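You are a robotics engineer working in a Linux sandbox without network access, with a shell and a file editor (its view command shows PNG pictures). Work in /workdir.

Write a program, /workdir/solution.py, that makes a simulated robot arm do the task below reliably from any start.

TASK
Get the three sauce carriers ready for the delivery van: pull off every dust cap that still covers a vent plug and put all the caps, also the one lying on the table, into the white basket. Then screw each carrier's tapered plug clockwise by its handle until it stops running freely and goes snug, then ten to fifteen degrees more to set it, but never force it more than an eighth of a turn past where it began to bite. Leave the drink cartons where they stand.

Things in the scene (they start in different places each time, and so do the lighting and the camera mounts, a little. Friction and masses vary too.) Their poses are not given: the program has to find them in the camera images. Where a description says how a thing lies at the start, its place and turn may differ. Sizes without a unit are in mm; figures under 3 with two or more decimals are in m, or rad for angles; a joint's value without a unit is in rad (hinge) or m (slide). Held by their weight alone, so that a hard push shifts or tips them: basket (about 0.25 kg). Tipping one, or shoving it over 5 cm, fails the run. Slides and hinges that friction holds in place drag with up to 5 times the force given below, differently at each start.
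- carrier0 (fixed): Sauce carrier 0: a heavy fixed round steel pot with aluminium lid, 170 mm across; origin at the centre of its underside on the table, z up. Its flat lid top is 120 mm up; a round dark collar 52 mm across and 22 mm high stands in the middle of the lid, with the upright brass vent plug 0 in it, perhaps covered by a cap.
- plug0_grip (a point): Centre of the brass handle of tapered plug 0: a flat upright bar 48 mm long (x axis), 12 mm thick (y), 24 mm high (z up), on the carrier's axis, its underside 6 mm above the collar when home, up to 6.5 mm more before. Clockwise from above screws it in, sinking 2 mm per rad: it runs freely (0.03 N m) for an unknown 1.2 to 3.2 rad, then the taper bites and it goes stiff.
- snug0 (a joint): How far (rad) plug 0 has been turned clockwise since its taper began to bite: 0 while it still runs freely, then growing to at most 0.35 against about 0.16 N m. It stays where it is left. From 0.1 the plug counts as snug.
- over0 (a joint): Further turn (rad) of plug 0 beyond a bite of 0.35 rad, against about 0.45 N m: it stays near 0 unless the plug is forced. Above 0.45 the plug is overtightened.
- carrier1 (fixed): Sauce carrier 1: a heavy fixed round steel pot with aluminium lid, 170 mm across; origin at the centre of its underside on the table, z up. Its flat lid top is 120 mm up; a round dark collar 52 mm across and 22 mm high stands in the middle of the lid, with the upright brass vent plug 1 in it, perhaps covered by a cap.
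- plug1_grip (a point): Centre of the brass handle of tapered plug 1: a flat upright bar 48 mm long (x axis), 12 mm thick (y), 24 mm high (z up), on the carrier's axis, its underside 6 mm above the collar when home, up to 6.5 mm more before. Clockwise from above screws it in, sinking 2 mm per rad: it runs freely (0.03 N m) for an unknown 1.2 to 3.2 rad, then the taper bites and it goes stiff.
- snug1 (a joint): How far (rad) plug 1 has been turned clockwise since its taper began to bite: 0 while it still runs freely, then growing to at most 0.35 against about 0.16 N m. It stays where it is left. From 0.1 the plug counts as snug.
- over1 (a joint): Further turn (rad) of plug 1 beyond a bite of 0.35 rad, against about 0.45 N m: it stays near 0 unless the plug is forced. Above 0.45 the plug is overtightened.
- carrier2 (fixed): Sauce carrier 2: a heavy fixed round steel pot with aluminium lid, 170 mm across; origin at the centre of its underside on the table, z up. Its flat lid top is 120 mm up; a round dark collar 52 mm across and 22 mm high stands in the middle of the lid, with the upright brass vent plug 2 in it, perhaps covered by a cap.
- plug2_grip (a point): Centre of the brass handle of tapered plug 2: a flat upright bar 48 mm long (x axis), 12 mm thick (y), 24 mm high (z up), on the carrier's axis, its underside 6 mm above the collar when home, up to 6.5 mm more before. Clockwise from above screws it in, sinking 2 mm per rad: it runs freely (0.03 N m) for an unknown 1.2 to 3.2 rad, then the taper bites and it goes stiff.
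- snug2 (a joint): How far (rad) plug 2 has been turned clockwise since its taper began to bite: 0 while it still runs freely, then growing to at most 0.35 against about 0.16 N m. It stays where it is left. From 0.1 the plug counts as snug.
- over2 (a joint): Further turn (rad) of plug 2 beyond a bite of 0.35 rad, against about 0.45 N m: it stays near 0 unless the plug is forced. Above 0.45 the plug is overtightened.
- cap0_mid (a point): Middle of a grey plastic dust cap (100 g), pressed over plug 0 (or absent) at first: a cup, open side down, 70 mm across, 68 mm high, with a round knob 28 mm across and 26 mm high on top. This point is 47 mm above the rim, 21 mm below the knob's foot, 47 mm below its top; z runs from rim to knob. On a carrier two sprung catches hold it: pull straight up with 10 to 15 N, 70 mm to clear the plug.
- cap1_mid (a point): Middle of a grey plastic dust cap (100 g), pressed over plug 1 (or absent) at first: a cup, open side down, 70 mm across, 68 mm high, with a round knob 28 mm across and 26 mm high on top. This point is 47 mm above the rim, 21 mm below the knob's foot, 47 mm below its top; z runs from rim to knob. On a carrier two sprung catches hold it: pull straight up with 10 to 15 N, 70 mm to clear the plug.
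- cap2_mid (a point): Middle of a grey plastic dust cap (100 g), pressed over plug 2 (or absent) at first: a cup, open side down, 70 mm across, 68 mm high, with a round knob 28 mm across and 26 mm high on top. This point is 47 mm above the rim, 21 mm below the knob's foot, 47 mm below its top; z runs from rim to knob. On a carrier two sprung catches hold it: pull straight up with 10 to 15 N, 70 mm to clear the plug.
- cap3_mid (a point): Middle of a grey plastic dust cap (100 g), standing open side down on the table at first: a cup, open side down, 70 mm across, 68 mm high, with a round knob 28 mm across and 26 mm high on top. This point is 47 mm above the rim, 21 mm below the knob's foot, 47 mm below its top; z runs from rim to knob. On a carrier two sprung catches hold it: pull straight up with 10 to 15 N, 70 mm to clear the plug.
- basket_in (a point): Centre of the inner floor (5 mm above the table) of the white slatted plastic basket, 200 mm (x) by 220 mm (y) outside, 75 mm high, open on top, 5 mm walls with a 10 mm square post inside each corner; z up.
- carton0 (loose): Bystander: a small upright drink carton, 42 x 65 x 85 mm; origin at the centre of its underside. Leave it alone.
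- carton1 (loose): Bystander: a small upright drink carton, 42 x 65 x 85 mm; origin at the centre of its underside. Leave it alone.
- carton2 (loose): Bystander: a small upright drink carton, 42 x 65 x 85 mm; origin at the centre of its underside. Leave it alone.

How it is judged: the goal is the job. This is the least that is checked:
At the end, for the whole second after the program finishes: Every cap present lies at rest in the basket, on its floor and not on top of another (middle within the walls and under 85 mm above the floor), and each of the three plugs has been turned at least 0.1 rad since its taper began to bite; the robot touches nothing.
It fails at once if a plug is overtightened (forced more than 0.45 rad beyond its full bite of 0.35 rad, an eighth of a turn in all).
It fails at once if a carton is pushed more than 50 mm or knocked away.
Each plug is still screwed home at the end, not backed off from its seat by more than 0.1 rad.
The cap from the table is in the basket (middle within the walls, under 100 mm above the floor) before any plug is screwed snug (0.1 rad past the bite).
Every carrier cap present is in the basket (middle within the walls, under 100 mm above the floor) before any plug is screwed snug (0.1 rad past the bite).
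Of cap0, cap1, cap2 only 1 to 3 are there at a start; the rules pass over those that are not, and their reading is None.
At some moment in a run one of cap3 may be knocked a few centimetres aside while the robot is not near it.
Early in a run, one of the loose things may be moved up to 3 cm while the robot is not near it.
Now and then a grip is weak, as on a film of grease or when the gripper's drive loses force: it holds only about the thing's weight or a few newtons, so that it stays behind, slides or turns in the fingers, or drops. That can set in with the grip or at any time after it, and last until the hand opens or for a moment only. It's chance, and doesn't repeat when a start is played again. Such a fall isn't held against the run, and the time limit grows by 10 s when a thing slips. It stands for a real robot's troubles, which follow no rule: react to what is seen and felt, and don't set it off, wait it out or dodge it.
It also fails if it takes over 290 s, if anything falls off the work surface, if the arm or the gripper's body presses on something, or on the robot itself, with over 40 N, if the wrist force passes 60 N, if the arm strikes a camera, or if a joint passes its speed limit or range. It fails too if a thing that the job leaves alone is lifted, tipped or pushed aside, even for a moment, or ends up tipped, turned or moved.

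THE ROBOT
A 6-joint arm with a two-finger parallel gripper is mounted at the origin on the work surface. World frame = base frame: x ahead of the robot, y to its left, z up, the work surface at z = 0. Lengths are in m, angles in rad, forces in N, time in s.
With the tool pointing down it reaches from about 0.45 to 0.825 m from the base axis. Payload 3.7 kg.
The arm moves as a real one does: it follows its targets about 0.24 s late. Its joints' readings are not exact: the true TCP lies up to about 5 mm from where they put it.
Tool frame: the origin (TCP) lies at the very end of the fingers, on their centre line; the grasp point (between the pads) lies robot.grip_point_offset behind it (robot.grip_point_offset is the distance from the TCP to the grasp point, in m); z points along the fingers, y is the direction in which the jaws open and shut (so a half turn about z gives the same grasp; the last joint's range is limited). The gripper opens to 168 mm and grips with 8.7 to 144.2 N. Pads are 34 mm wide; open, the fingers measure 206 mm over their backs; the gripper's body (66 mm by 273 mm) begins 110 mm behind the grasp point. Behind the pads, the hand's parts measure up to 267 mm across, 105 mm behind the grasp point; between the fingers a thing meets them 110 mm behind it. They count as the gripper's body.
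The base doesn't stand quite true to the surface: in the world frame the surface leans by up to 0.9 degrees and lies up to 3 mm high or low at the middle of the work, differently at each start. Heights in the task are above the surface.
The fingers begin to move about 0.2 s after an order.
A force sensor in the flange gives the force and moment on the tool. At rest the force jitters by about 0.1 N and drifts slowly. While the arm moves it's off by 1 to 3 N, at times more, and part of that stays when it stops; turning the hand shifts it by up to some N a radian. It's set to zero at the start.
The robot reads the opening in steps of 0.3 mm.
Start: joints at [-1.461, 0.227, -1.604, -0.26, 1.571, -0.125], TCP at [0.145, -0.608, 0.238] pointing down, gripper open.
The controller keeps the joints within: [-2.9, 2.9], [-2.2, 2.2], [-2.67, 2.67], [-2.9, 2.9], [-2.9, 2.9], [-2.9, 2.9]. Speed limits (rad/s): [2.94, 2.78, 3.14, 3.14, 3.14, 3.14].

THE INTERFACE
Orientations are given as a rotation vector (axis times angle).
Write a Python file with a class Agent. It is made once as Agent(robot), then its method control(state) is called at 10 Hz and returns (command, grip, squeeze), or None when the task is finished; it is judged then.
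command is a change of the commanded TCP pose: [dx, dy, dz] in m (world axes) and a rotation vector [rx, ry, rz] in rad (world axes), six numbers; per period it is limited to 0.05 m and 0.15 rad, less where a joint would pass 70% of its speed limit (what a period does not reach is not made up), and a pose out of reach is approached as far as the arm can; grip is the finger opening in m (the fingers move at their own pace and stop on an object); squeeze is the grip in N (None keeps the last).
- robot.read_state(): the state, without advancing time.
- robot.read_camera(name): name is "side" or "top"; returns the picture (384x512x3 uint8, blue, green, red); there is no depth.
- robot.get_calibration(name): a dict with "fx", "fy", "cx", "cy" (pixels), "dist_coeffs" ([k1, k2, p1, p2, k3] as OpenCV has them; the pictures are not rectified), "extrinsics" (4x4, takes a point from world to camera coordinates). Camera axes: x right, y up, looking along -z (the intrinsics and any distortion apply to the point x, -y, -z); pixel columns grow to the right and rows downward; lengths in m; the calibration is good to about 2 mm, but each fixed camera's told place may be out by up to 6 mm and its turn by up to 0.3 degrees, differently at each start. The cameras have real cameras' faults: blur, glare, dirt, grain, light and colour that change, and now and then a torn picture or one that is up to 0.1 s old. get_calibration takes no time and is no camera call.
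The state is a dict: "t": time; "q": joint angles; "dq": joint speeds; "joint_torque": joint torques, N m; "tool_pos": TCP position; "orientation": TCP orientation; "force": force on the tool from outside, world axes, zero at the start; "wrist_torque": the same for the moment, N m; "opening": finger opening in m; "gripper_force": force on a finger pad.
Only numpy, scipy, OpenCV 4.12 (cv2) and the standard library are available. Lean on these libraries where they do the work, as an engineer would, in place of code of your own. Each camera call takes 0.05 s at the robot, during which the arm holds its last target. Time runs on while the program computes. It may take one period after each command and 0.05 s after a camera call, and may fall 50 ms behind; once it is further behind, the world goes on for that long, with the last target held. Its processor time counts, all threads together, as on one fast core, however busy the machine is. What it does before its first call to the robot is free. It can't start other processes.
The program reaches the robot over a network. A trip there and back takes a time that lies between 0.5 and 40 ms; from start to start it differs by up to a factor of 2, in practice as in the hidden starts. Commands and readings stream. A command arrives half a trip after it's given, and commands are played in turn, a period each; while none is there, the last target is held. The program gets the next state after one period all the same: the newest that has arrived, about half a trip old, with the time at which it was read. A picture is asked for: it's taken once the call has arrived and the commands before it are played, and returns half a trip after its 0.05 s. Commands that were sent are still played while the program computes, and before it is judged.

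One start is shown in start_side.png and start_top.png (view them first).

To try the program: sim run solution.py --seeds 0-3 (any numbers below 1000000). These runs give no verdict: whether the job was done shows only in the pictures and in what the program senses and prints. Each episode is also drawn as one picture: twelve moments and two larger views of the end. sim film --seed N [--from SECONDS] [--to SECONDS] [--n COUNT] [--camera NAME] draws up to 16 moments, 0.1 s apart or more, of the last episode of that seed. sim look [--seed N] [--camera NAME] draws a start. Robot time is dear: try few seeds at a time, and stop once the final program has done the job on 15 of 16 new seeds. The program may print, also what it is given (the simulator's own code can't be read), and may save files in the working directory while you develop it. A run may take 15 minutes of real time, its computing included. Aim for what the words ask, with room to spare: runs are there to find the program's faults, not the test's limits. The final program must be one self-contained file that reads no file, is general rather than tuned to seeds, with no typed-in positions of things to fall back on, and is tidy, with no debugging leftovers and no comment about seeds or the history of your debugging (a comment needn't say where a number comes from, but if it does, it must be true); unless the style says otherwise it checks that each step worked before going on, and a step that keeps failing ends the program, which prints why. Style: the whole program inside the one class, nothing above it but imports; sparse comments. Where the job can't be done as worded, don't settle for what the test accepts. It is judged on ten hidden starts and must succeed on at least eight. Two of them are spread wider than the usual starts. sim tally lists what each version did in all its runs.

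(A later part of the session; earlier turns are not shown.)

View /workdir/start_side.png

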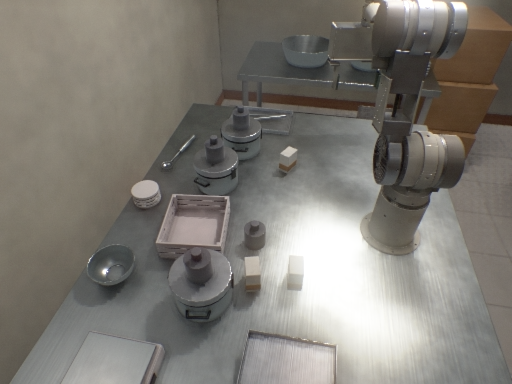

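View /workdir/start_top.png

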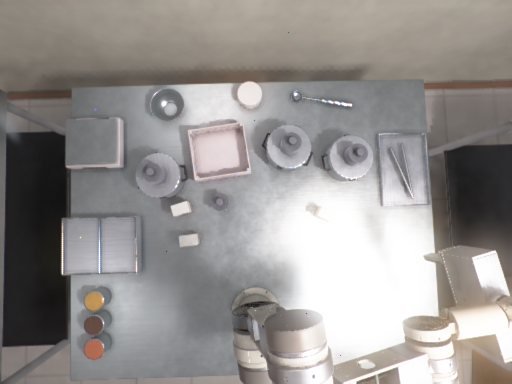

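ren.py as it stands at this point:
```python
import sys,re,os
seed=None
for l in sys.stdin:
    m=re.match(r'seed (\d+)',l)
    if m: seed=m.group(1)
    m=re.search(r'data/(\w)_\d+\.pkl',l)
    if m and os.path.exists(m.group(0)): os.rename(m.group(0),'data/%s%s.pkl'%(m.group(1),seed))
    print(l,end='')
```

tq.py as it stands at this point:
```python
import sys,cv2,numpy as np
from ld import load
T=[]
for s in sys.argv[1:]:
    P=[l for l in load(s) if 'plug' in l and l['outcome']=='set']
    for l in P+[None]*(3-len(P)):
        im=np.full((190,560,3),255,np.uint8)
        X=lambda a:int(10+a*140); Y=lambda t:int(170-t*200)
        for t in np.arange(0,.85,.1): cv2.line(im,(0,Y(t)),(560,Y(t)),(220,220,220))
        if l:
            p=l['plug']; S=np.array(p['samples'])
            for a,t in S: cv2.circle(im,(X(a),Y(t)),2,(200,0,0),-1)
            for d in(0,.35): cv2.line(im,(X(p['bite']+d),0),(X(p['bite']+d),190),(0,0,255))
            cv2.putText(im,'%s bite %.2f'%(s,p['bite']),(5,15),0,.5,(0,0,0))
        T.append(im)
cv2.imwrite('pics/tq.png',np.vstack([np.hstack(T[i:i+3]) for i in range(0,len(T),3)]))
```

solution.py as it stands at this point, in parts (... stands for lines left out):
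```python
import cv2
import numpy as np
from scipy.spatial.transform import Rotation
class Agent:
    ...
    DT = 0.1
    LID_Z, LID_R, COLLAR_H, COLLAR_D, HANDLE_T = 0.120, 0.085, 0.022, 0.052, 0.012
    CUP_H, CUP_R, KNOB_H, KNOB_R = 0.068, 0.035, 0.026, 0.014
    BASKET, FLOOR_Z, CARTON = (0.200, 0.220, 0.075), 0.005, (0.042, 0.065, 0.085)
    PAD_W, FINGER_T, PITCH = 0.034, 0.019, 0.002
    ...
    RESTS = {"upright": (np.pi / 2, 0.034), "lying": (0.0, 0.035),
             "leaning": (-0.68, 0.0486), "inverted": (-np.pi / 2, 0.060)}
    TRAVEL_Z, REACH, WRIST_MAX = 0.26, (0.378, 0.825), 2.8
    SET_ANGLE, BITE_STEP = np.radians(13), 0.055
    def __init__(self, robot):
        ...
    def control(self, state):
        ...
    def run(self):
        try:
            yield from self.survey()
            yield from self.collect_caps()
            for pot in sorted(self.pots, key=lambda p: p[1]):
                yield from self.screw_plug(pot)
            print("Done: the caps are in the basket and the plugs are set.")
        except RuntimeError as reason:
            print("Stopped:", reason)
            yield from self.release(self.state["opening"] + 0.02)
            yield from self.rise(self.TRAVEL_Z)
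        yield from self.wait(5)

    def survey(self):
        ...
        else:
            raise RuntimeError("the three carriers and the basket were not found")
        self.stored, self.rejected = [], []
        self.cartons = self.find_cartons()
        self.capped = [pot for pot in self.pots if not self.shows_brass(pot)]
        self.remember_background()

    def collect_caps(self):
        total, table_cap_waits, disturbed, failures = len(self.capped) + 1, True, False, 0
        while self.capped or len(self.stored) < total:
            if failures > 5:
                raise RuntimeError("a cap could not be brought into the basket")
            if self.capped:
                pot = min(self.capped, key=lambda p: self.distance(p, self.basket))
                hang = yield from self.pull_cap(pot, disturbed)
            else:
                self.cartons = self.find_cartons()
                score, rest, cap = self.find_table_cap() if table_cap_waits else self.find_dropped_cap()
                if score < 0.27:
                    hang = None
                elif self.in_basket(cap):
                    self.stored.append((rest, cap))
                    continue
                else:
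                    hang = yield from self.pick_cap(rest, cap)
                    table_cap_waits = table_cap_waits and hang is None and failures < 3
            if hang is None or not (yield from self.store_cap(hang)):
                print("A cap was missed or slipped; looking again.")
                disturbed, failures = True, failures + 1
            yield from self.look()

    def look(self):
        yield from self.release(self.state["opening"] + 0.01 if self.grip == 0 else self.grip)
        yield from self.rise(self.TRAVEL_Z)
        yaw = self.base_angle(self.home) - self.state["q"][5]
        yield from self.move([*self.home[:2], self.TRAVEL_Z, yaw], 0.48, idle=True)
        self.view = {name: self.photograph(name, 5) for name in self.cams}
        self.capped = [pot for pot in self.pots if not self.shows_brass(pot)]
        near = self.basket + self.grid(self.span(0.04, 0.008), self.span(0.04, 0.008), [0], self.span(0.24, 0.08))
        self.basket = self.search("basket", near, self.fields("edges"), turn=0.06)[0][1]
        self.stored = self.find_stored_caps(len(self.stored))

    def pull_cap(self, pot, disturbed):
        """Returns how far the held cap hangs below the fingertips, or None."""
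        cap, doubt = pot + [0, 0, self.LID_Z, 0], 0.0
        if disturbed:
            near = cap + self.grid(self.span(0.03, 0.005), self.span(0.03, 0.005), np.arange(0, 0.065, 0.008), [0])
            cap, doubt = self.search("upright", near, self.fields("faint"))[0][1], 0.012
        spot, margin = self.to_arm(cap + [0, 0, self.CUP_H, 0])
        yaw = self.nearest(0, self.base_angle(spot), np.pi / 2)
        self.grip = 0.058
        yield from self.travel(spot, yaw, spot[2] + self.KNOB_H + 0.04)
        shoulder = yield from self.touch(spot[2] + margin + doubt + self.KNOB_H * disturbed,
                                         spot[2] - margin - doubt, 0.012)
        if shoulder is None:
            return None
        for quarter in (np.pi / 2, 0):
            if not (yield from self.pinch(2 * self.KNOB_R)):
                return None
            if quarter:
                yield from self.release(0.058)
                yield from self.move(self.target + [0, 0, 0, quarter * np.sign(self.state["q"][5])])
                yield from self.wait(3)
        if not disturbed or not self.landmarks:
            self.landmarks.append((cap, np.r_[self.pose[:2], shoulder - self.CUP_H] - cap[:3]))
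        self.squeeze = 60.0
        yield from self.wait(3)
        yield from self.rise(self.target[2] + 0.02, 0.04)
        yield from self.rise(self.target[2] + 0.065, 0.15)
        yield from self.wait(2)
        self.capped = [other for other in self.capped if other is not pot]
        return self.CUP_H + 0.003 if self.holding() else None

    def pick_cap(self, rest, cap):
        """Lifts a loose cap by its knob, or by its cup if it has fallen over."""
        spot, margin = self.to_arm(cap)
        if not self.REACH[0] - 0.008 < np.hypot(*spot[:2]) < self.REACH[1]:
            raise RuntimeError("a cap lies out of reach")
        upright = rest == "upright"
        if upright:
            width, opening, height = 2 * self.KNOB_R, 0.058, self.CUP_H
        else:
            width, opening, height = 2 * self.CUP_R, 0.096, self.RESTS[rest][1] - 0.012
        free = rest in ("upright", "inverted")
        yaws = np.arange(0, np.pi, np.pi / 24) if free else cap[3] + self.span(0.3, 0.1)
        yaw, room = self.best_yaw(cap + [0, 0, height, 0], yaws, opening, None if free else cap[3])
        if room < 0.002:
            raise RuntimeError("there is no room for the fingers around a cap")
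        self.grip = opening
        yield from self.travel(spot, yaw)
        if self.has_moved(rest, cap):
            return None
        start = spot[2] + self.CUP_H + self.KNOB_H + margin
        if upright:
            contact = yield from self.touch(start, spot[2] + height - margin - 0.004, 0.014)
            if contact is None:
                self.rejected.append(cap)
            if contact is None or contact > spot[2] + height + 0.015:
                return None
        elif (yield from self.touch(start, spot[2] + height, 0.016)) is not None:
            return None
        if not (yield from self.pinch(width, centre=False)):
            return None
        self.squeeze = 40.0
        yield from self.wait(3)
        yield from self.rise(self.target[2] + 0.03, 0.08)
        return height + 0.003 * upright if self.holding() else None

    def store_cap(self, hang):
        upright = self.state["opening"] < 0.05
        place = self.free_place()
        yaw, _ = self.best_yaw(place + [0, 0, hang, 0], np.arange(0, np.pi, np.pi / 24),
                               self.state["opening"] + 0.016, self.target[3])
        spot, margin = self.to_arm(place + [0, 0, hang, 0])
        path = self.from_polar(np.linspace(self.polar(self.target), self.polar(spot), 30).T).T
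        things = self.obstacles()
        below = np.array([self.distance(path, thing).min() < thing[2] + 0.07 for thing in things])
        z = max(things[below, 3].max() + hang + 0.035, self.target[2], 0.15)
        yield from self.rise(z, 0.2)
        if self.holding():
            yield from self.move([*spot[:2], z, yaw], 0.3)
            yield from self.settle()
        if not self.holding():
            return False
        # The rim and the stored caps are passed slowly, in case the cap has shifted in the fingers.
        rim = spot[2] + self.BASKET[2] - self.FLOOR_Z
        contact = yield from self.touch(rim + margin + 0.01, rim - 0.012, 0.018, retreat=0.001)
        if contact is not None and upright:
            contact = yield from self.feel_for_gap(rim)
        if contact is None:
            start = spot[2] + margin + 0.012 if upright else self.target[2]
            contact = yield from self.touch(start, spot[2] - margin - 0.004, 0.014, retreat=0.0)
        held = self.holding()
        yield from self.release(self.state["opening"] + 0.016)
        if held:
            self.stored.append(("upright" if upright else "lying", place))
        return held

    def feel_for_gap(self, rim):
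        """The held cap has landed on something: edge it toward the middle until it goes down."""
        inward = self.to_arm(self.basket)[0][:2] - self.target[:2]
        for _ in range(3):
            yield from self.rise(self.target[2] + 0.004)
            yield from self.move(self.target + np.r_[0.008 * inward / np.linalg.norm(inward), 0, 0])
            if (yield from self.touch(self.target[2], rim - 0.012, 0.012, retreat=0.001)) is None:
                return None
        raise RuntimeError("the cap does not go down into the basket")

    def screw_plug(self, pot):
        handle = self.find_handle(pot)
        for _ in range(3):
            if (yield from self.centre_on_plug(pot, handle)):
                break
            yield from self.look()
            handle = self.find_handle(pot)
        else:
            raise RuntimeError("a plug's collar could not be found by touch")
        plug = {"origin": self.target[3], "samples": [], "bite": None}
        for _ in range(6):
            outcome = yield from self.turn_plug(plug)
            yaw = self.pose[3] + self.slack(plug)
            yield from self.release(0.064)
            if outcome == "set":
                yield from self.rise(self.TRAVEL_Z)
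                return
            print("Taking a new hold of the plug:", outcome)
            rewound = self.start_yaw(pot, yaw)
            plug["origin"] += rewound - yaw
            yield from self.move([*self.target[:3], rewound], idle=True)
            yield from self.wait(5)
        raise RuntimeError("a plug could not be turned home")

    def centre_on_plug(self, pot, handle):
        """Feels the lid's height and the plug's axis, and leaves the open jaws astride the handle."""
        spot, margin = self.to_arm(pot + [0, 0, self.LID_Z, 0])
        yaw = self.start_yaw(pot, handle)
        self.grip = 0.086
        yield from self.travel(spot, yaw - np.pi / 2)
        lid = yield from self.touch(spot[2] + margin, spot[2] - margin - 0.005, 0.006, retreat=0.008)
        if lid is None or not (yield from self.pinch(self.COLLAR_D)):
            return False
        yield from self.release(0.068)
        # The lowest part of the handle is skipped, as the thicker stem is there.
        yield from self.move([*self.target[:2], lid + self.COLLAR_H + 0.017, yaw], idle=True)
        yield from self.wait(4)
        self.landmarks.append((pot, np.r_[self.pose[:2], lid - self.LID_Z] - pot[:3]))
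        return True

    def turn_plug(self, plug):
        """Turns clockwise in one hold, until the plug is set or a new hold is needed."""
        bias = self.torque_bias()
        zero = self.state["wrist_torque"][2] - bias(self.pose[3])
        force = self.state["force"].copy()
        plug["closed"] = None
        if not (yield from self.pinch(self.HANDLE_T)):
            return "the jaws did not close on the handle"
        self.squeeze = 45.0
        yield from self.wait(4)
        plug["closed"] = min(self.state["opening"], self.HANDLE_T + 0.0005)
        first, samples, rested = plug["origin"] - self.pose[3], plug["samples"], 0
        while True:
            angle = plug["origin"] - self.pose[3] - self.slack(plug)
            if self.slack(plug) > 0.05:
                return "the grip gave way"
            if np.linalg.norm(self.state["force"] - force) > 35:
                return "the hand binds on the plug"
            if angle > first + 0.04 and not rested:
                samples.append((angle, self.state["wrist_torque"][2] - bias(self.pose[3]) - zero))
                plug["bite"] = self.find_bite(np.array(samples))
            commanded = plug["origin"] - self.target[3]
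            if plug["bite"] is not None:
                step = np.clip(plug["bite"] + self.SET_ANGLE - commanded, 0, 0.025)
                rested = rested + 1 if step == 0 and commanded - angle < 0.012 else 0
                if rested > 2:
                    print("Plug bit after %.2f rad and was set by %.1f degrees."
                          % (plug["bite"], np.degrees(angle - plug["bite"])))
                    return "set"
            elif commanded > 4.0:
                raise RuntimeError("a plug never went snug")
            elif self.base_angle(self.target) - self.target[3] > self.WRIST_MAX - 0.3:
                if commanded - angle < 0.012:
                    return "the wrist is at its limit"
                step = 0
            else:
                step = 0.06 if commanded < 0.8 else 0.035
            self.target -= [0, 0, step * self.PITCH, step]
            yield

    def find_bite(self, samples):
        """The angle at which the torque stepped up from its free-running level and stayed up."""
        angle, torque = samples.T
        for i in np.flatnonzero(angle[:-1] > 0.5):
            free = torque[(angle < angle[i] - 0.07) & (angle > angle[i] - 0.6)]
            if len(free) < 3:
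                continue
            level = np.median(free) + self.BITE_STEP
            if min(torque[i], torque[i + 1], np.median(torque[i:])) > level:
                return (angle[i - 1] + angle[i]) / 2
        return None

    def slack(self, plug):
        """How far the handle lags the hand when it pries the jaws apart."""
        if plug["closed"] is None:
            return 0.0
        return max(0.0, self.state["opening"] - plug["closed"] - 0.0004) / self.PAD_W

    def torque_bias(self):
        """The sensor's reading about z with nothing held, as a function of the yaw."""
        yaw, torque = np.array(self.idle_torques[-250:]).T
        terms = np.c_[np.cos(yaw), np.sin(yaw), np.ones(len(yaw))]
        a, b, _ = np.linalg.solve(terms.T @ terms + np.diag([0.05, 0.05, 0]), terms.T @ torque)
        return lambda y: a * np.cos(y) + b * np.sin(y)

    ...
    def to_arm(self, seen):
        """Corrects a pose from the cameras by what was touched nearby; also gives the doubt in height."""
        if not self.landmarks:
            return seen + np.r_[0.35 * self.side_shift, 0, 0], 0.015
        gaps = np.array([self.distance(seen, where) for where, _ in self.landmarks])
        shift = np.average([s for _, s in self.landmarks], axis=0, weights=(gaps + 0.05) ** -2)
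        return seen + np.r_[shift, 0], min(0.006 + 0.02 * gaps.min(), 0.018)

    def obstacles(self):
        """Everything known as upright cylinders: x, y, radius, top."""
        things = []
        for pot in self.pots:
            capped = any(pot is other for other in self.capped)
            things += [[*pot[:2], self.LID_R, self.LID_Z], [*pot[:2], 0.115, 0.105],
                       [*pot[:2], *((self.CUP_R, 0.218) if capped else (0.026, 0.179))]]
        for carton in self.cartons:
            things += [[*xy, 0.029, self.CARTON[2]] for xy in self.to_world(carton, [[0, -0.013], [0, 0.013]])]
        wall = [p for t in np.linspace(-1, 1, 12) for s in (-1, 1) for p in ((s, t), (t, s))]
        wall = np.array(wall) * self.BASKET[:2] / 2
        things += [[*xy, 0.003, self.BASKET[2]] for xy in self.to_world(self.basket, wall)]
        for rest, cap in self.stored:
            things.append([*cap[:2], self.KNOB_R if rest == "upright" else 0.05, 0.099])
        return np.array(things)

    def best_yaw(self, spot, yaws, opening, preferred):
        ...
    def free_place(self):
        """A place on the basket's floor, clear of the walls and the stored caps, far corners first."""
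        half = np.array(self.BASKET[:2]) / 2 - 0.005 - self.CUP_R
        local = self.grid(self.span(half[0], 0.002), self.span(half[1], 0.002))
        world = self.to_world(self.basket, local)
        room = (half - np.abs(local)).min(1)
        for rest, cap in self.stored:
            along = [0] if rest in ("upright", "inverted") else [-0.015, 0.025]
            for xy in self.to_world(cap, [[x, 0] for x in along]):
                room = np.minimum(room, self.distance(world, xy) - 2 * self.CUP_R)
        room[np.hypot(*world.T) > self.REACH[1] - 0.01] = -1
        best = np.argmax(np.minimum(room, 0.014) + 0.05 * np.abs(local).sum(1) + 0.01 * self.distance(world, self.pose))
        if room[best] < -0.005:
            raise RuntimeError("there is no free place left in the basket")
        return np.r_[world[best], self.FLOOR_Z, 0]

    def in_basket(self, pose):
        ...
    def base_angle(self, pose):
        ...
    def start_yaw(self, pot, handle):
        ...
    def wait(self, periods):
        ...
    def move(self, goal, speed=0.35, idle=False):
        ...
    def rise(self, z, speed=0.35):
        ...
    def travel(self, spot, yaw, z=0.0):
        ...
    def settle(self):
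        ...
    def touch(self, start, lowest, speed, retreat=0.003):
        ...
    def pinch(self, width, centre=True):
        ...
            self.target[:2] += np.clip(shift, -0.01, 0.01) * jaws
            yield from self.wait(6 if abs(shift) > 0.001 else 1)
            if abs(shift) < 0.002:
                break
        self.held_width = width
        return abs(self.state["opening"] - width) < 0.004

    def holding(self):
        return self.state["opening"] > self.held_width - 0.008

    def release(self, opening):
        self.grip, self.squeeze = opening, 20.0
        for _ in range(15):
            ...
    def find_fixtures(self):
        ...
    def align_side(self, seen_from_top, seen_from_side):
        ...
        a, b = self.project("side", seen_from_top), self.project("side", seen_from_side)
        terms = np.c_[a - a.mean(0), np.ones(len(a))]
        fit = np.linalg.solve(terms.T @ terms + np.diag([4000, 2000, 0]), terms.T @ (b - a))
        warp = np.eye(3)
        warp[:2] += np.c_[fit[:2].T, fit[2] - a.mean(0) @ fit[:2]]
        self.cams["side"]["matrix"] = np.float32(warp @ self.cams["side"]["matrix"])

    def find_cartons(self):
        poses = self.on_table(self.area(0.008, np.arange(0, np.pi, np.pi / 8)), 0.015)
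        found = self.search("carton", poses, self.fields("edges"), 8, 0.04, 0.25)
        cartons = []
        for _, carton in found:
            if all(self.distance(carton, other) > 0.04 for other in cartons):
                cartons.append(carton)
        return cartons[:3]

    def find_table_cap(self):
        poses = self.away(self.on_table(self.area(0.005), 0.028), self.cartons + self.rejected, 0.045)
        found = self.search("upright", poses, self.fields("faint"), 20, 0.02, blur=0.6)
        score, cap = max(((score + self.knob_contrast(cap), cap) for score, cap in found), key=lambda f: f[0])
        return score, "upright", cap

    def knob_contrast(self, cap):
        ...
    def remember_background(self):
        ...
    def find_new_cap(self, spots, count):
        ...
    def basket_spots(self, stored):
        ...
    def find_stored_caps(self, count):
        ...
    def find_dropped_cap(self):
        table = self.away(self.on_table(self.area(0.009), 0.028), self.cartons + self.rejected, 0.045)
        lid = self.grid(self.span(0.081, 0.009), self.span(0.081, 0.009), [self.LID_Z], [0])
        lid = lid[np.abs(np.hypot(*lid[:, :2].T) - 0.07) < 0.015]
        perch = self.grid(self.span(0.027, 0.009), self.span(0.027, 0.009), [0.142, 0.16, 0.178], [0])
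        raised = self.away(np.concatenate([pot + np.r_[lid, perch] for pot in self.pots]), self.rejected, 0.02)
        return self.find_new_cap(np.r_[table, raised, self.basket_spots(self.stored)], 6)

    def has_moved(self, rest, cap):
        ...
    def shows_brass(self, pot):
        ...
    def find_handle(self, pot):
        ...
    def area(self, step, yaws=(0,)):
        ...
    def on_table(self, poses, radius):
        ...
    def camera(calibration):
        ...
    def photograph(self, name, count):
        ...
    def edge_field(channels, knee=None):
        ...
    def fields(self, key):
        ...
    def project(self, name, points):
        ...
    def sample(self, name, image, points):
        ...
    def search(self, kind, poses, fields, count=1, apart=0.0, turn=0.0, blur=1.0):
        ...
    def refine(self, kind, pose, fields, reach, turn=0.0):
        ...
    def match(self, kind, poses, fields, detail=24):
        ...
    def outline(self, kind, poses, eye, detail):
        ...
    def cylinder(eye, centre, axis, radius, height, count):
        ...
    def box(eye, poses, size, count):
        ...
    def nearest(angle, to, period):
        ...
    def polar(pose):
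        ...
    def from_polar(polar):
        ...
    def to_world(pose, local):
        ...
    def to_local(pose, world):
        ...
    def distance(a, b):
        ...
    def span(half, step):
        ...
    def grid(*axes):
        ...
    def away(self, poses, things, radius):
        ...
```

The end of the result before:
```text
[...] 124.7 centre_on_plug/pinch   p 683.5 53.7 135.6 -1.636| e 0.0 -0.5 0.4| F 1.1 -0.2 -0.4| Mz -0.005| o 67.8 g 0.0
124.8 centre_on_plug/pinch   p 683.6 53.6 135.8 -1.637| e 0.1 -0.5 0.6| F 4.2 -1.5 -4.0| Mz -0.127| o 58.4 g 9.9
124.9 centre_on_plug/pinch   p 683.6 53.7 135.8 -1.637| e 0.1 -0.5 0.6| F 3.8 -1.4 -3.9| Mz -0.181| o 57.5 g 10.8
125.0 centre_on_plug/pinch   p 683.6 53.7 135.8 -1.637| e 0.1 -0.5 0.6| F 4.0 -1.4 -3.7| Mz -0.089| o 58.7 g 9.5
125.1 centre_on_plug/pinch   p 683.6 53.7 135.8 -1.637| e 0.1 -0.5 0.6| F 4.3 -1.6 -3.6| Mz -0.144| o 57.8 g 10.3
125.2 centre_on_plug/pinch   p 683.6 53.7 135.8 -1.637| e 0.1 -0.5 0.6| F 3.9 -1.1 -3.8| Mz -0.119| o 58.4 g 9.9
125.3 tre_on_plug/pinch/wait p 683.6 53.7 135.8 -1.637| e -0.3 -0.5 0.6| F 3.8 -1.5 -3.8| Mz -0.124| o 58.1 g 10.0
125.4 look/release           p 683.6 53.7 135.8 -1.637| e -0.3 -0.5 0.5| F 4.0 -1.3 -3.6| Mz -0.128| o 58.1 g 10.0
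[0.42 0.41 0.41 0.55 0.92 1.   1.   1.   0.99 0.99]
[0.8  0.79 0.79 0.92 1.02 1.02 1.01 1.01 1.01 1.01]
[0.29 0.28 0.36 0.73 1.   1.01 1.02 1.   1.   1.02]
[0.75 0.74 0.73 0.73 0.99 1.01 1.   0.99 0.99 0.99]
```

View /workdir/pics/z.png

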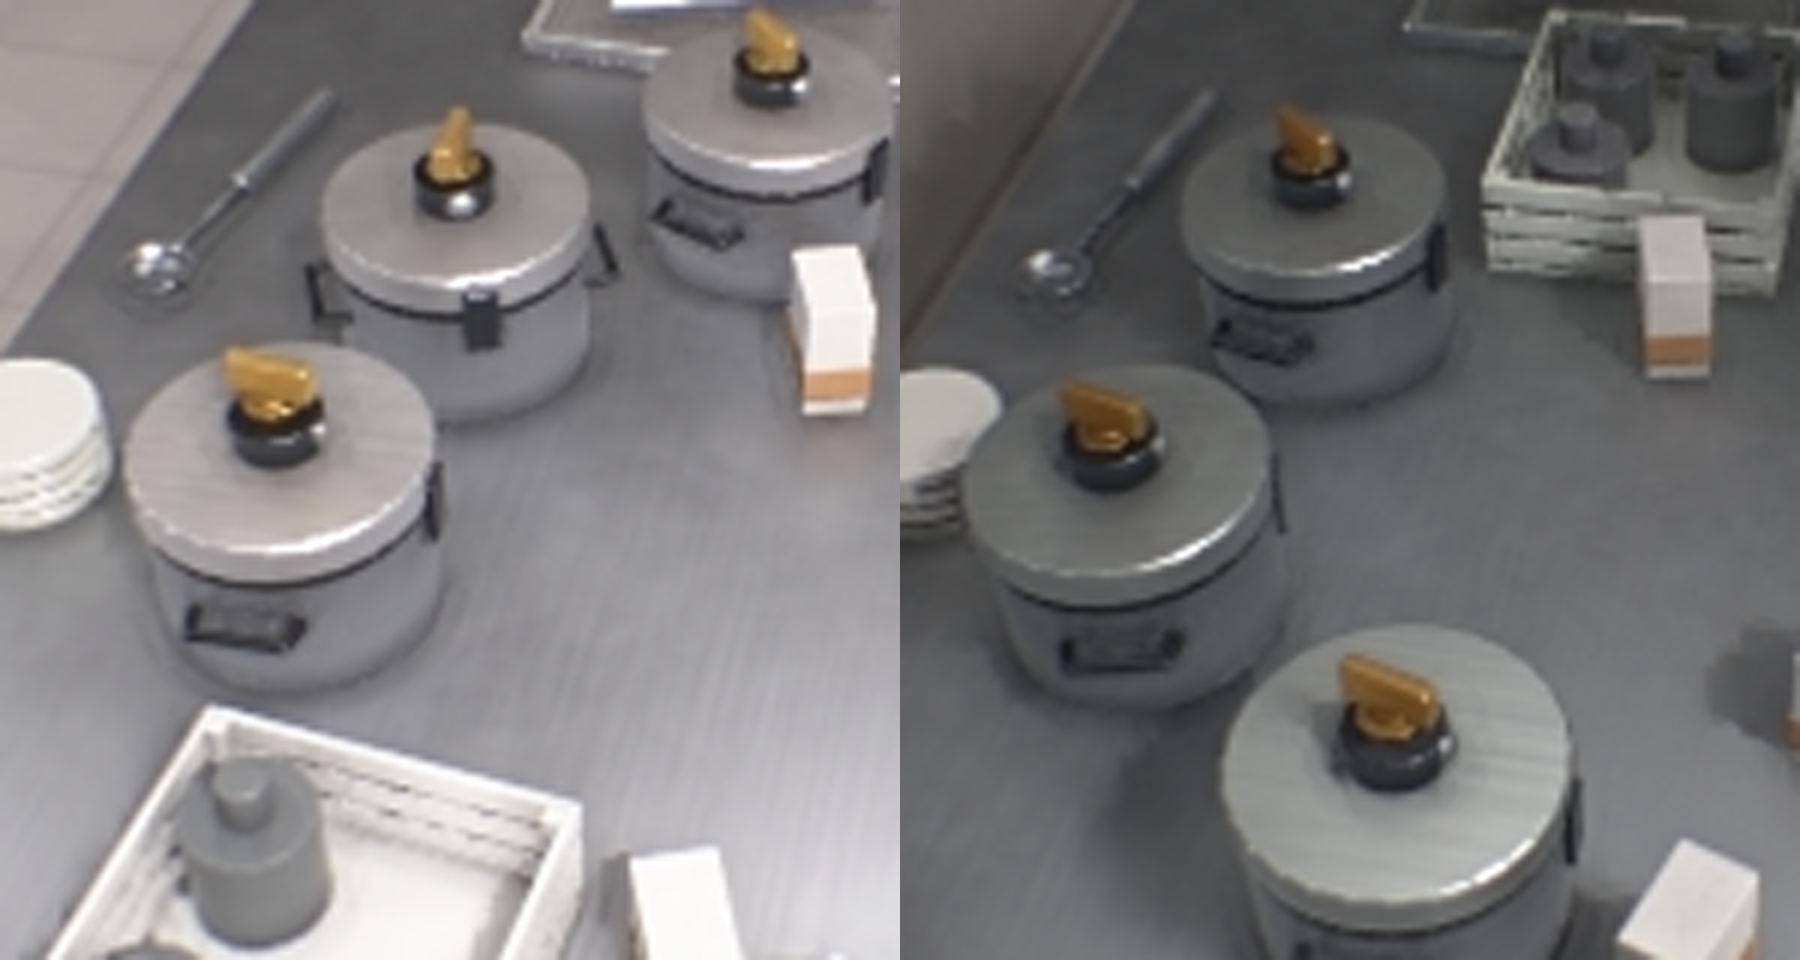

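```bash
cd /workdir; python3 - <<'E'
s=open('solution.py').read()
def rep(a,b):
    global s
    assert s.count(a)==1,(s.count(a),a); s=s.replace(a,b)
def method(name,nxt,text):
    global s
    a=s.index("    def %s("%name); b=s.index(nxt,a+10); s=s[:a]+text+s[b:]
method('collect_caps','    def look(','''    def collect_caps(self):
        total, table_cap_waits, failures = len(self.capped) + 1, True, 0
        while self.capped or len(self.stored) < total:
            if failures > 5:
                raise RuntimeError("a cap could not be found or brought into the basket")
            hang = None
            if self.capped:
                pot = min(self.capped, key=lambda p: self.distance(p, self.basket))
                hang = yield from self.pull_cap(pot, failures > 0)
            else:
                self.cartons = self.find_cartons()
                found = [self.find_table_cap()] if table_cap_waits else []
                if not found or (failures and found[0][0] < 0.47):
                    found.append(self.find_dropped_cap())
                score, rest, cap = max(found, key=lambda f: f[0])
                if score > 0.27 and self.in_basket(cap):
                    self.stored.append((rest, cap))
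                    continue
                if score > 0.27:
                    hang = yield from self.pick_cap(rest, cap)
                    table_cap_waits = table_cap_waits and hang is None
            placed = None if hang is None else (yield from self.store_cap(hang))
            if placed is None:
                print("A cap was missed or slipped; looking again.")
                failures += 1
            yield from self.look()
            if placed is not None:
                self.learn_from(placed)

''')
method('look','    def pull_cap(','''    def look(self):
        if self.grip == 0:
            yield from self.release(self.state["opening"] + 0.012)
        yield from self.rise(self.TRAVEL_Z)
        yaw = self.base_angle(self.home) - self.state["q"][5]
        yield from self.move([*self.home[:2], self.TRAVEL_Z, yaw], 0.48, idle=True)
        self.view = {name: self.photograph(name, 5) for name in self.cams}
        self.capped = [pot for pot in self.pots if not self.shows_brass(pot)]
        self.follow_basket(self.fields("edges"))
        self.stored = self.find_stored_caps(len(self.stored))

''')
method('pull_cap','    def pick_cap(','''    def pull_cap(self, pot, disturbed):
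        """Returns how far the held cap hangs below the fingertips, or None."""
        cap = seated = pot + [0, 0, self.LID_Z, 0]
        if disturbed:
            near = cap + self.grid(self.span(0.03, 0.005), self.span(0.03, 0.005), np.arange(0, 0.065, 0.008), [0])
            cap = self.search("upright", near, self.fields("faint"))[0][1]
        spot, margin = self.to_arm(cap + [0, 0, self.CUP_H, 0])
        self.grip = 0.10
        yield from self.travel(spot, self.base_angle(spot) - np.pi / 4, spot[2] + self.KNOB_H + 0.04)
        yield from self.move([*self.target[:2], spot[2] + min(margin, 0.012), self.target[3]], 0.15)
        yield from self.wait(4)
        # Two pinches at right angles centre the hand on the knob.
        if not (yield from self.pinch(2 * self.KNOB_R)):
            return None
        yield from self.release(0.08)
        yield from self.move(self.target + [0, 0, 0, np.pi / 2], idle=True)
        yield from self.wait(3)
        if not (yield from self.pinch(2 * self.KNOB_R)):
            return None
        yield from self.release(0.046)
        shoulder = yield from self.touch(self.target[2], spot[2] - margin - 0.012, 0.009)
        if shoulder is None:
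            return None
        if np.linalg.norm((cap - seated)[:3]) < 0.006:
            self.landmarks.append((cap, np.r_[self.pose[:2], shoulder - self.CUP_H] - cap[:3]))
        if not (yield from self.grasp(2 * self.KNOB_R, 60.0)):
            return None
        yield from self.rise(self.target[2] + 0.02, 0.03)
        yield from self.rise(self.target[2] + 0.065, 0.12)
        yield from self.wait(2)
        self.capped = [other for other in self.capped if other is not pot]
        return self.CUP_H + 0.003 if self.holding() else None

''')
rep('''spot[2] + height - margin - 0.004, 0.014)''','''spot[2] + height - margin - 0.004, 0.008,
                                            spot[2] + height + margin)''')
rep("spot[2] + height, 0.016))","spot[2] + height, 0.014))")
rep('''        if not (yield from self.pinch(width, centre=False)):
            return None
        self.squeeze = 40.0
        yield from self.wait(3)
''','''        if not (yield from self.grasp(width, 40.0, centre=False)):
            return None
''')
rep('''    def store_cap(self, hang):
        upright = self.state["opening"] < 0.05
''','''    def store_cap(self, hang):
        """Returns where, by the arm's readings, the cap was set down, or None if it was lost."""
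        upright = self.state["opening"] < 0.05
        if not self.stored:
            self.follow_basket({name: self.photograph(name, 3)["edges"] for name in self.cams})
''')
rep("        if not self.holding():\n            return False","        if not self.holding():\n            return None")
rep("rim - 0.012, 0.018, retreat=0.001)","rim - 0.010, 0.014, retreat=0.002)")
rep("rim - 0.012, 0.012, retreat=0.001)","rim - 0.010, 0.008, retreat=0.002)")
a=s.index("        if contact is None:\n            start = spot[2] + margin + 0.012"); b=s.index("    def feel_for_gap")
s=s[:a]+'''        if contact is None:
            start = spot[2] + margin + 0.015 if upright else self.target[2]
            yield from self.touch(start, spot[2] - margin - 0.004, 0.009, spot[2] + margin, retreat=0.0)
        held, placed = self.holding(), self.pose - [0, 0, hang, 0]
        yield from self.release(self.state["opening"] + 0.016)
        if not held:
            return None
        self.stored.append(("upright" if upright else "lying", place))
        return placed

'''+s[b:]
rep('''        if lid is None or not (yield from self.pinch(self.COLLAR_D)):
            return False
        yield from self.release(0.068)''','''        # The collar's two catches may add to its width.
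        if lid is None or not (yield from self.pinch(self.COLLAR_D, extra=0.012)):
            return False
        yield from self.release(0.076)''')
rep("self.grip = 0.086","self.grip = 0.096")
rep("spot[2] - margin - 0.005, 0.006, retreat=0.008)","spot[2] - margin - 0.006, 0.003, retreat=0.008)")
method('turn_plug','    def find_bite(','''    def turn_plug(self, plug):
        """Turns clockwise in one hold, until the plug is set or a new hold is needed."""
        bias = self.torque_bias()
        zero = self.state["wrist_torque"][2] - bias(self.pose[3])
        force = self.state["force"].copy()
        if not (yield from self.grasp(self.HANDLE_T, 45.0)):
            return "the jaws did not close on the handle"
        samples, last, still = plug["samples"], plug["origin"] - self.pose[3] + 0.03, 0
        while still < 7:
            angle = plug["origin"] - self.pose[3] - self.slack()
            if self.slack() > 0.04:
                return "the grip gave way"
            if np.linalg.norm(self.state["force"] - force) > 35:
                return "the hand binds on the plug"
            if angle > last + 0.008:
                last = angle
                samples.append((angle, self.state["wrist_torque"][2] - bias(self.pose[3]) - zero))
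                plug["bite"] = self.find_bite(np.array(samples))
            commanded = plug["origin"] - self.target[3]
            if plug["bite"] is not None:
                step = np.clip(plug["bite"] + self.SET_ANGLE - commanded, 0, 0.025)
            elif commanded > 4.0:
                raise RuntimeError("a plug never went snug")
            elif self.base_angle(self.target) - self.target[3] > self.WRIST_MAX - 0.28:
                step = 0
            else:
                step = 0.06 if commanded < 0.7 else 0.035
            still = still + 1 if step < 1e-6 else 0
            self.target -= [0, 0, step * self.PITCH, step]
            yield
        if plug["bite"] is None:
            return "the wrist is at its limit"
        if angle < plug["bite"] + self.SET_ANGLE - 0.025:
            return "the grip gave way"
        print("A plug bit after %.2f rad and was set by %.1f degrees." % (plug["bite"], np.degrees(angle - plug["bite"])))
        return "set"

''')
method('slack','    def torque_bias(','''    def slack(self):
        """How far the handle lags the hand when it pries the jaws apart."""
        return max(0.0, self.state["opening"] - self.HANDLE_T - 0.0004) / self.PAD_W

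''')
rep("yaw = self.pose[3] + self.slack(plug)",'yaw = self.pose[3] + (self.slack() if outcome == "the grip gave way" else 0)')
rep('''    def obstacles(self):''','''    def learn_from(self, placed):
        """A cap seen standing where the arm set it down is a landmark too."""
        for rest, cap in self.stored:
            if rest == "upright" and np.linalg.norm((self.to_arm(cap)[0] - placed)[:3]) < 0.018:
                self.landmarks.append((cap, (placed - cap)[:3]))

    def obstacles(self):''')
rep("room = (half - np.abs(local)).min(1)","room = (half - np.abs(local)).min(1) * 0.7")
rep("np.minimum(room, 0.014) + 0.05","np.minimum(room, 0.0125) + 0.05")
method('touch','    def holding(','''    def touch(self, start, lowest, speed, slow_below=np.inf, retreat=0.003):
        """Goes down to `start`, then creeps on. Returns the height of contact, or None."""
        if start < self.target[2]:
            yield from self.move([*self.target[:2], start, self.target[3]], 0.2)
            yield from self.wait(3)
        yield from self.settle()
        yield from self.wait(1)
        baseline = self.state["force"][2] + 0.5
        for _ in range(200):
            pace = speed if self.target[2] < slow_below else 0.014
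            self.target[2] = max(self.target[2] - pace * self.DT, lowest - 0.001)
            yield
            push = self.state["force"][2] - baseline
            if push > 3.0:
                contact = self.pose[2]
                self.target[2] = contact + retreat
                yield from self.wait(6)
                return contact
            if self.pose[2] < lowest + 0.002:
                break
            baseline += 0.1 * push
        return None

    def pinch(self, width, centre=True, extra=0.0):
        """Closes lightly; on a fixed thing the hand then yields until it is centred."""
        force, sag = self.state["force"].copy(), (self.pose - self.target)[:2]
        jaws = np.array([-np.sin(self.target[3]), np.cos(self.target[3])])
        self.grip, self.squeeze = 0.0, 10.0
        yield from self.wait(4)
        for _ in range(15):
            opening = self.state["opening"]
            yield
            if abs(self.state["opening"] - opening) < 0.001:
                break
        for _ in range(5 if centre else 0):
            push = (self.state["force"] - force)[:2] @ jaws
            gap = max(0.0, self.state["opening"] - width - extra - 0.001) / 2 * (abs(push) > 4)
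            shift = ((self.pose - self.target)[:2] - sag) @ jaws + np.sign(push) * gap + 0.00008 * push
            self.target[:2] += np.clip(shift, -0.01, 0.01) * jaws
            yield from self.wait(6 if abs(shift) > 0.001 else 1)
            if abs(shift) < 0.002:
                break
        return width - 0.005 < self.state["opening"] < width + extra + 0.006

    def grasp(self, width, force, centre=True):
        """Takes a firm hold, and takes it anew if the pads do not report the force."""
        self.held_width = width
        for _ in range(3):
            if not (yield from self.pinch(width, centre)):
                return False
            self.squeeze = force
            yield from self.wait(4)
            if self.state["gripper_force"] > force / 2:
                return True
            print("The grip is weak; gripping again.")
            yield from self.release(width + 0.02)
            yield from self.wait(2)
        return False

''')
rep('''    def find_cartons(self):''','''    def follow_basket(self, fields):
        """Updates the basket's pose if it clearly fits better somewhere else."""
        near = self.basket + self.grid(self.span(0.04, 0.008), self.span(0.04, 0.008), [0], self.span(0.24, 0.08))
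        score, basket = self.search("basket", near, fields, turn=0.06)[0]
        if score > self.match("basket", self.basket[None], fields, 30)[0] + 0.07:
            self.basket = basket

    def find_cartons(self):''')
rep('''        poses = self.away(self.on_table(self.area(0.005), 0.028), self.cartons + self.rejected, 0.045)
''','''        poses = self.away(self.away(self.on_table(self.area(0.005), 0.028), self.cartons, 0.045), self.rejected, 0.012)
''')
rep("self.cartons + self.rejected, 0.045)\n        lid","self.cartons, 0.045)\n        lid")
rep('''        raised = self.away(np.concatenate([pot + np.r_[lid, perch] for pot in self.pots]), self.rejected, 0.02)
        return self.find_new_cap(np.r_[table, raised, self.basket_spots(self.stored)], 6)''','''        spots = np.concatenate([table, self.basket_spots(self.stored)] + [pot + np.r_[lid, perch] for pot in self.pots])
        return self.find_new_cap(self.away(spots, self.rejected, 0.012), 6)''')
open('solution.py','w').write(s)
E
cat solution.py devtail.py > dev.py
time sim run dev.py --seeds 2-5 | python3 ren.py; python3 tq.py 2 3 4 5
```

View /workdir/pics/tq.png

```text
seed 2: ran (163.63 s, 3.03 s of it while the program computed)
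  peaks (forces smoothed over 0.04 s; joint_speed as a share of its limit): {'wrist_N': 23.07, 'joint_speed': 0.53}
  printed:
    data/r_1799218063311675.pkl
    0 table cap 0.62 [0.503 0.104]
    63 table cap 0.66 [0.541 0.078]
    87 stored [('upr', [-43, 52]), ('upr', [44, 52]), ('upr', [44, -54])]
    Taking a new hold of the plug: the wrist is at its limit
    A plug bit after 3.38 rad and was set by 12.9 degrees.
    A plug bit after 2.78 rad and was set by 13.0 degrees.
    A plug bit after 2.99 rad and was set by 13.0 degrees.
    Done: the caps are in the basket and the plugs are set.
    landmarks [([0.58, 0.37], [0.1, 1.5, 7.4]), ([0.75, 0.08], [-2.1, 2.0, 5.6]), ([0.47, -0.36], [-2.1, -0.4, -0.8]), ([0.74, 0.18], [-4.0, 0.2, 7.1]), ([0.66, 0.18], [-2.5, 0.0, 5.9]), ([0.47, -0.36], [-1.7, -1.1, -0.5]), ([0.55, -0.16], [-2.0, -1.1, 2.0]), ([0.58, 0.37], [0.1, 0.9, 7.5])] side [ 3.1 13.3]
seed 3: ran (153.2 s, 2.98 s of it while the program computed)
  peaks (forces smoothed over 0.04 s; joint_speed as a share of its limit): {'wrist_N': 50.91, 'joint_speed': 0.42}
  printed:
    data/r_1799218063189266.pkl
    0 table cap 0.58 [ 0.388 -0.164]
    61 table cap 0.54 [ 0.343 -0.166]
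    88 stored [('upr', [37, -56]), ('upr', [43, 51]), ('upr', [-39, 45])]
    A plug bit after 2.22 rad and was set by 12.9 degrees.
    A plug bit after 1.38 rad and was set by 12.8 degrees.
    A plug bit after 2.33 rad and was set by 12.8 degrees.
    Done: the caps are in the basket and the plugs are set.
    landmarks [([0.57, 0.38], [-4.4, 3.1, 5.3]), ([0.7, 0.11], [0.7, 5.8, 6.3]), ([0.55, -0.09], [-0.7, 4.8, 2.5]), ([0.7, 0.21], [-1.2, 4.9, 6.5]), ([0.62, 0.19], [-5.7, 11.5, 4.5]), ([0.58, -0.35], [0.1, 2.0, 2.5]), ([0.55, -0.09], [-0.1, 1.7, 2.3]), ([0.57, 0.38], [-5.8, 6.1, 5.1])] side [-0.9  4.4]
seed 4: ran (122.27 s, 2.66 s of it while the program computed)
  peaks (forces smoothed over 0.04 s; joint_speed as a share of its limit): {'wrist_N': 42.57, 'joint_speed': 0.47}
  printed:
    data/r_1799218063190520.pkl
    0 table cap 0.66 [0.493 0.08 ]
    33 table cap 0.67 [0.493 0.081]
    59 stored [('upr', [43, -49]), ('upr', [-49, -48])]
    A plug bit after 2.57 rad and was set by 12.9 degrees.
    A plug bit after 1.24 rad and was set by 12.9 degrees.
    A plug bit after 1.41 rad and was set by 12.9 degrees.
    Done: the caps are in the basket and the plugs are set.
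    landmarks [([0.59, 0.35], [2.7, 3.2, 4.9]), ([0.5, -0.22], [8.4, 3.3, 7.2]), ([0.59, -0.22], [7.2, -0.4, 6.5]), ([0.56, -0.42], [10.6, -0.1, 7.2]), ([0.65, 0.1], [7.9, 2.0, 4.8]), ([0.59, 0.35], [4.5, 6.8, 4.8])] side [ 0.9 12.4]
seed 5: ran (135.34 s, 2.37 s of it while the program computed)
  peaks (forces smoothed over 0.04 s; joint_speed as a share of its limit): {'wrist_N': 33.92, 'joint_speed': 0.43}
  printed:
    data/r_1799218063189448.pkl
    0 table cap 0.68 [ 0.428 -0.058]
    32 table cap 0.69 [ 0.491 -0.075]
    58 stored [('upr', [43, -55]), ('upr', [-38, 52])]
    Taking a new hold of the plug: the wrist is at its limit
    A plug bit after 2.85 rad and was set by 13.0 degrees.
    A plug bit after 3.06 rad and was set by 12.9 degrees.
    A plug bit after 1.35 rad and was set by 13.0 degrees.
    Done: the caps are in the basket and the plugs are set.
    landmarks [([0.7, 0.03], [3.4, 1.1, 3.5]), ([0.57, 0.34], [-0.1, 0.1, 7.3]), ([0.66, 0.24], [0.1, 3.4, 5.8]), ([0.58, -0.37], [9.3, -1.5, -1.7]), ([0.6, -0.16], [5.7, -0.7, 1.0]), ([0.7, 0.03], [4.3, 2.5, 4.3])] side [ 2.2 12.4]
seed 2 drawn, picture: /workdir/pics/film_36_2.png
seed 3 drawn, picture: /workdir/pics/film_36_3.png
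seed 4 drawn, picture: /workdir/pics/film_36_4.png
seed 5 drawn, picture: /workdir/pics/film_36_5.png
4 run

real	4m5.932s
user	0m0.071s
sys	0m0.043s
```

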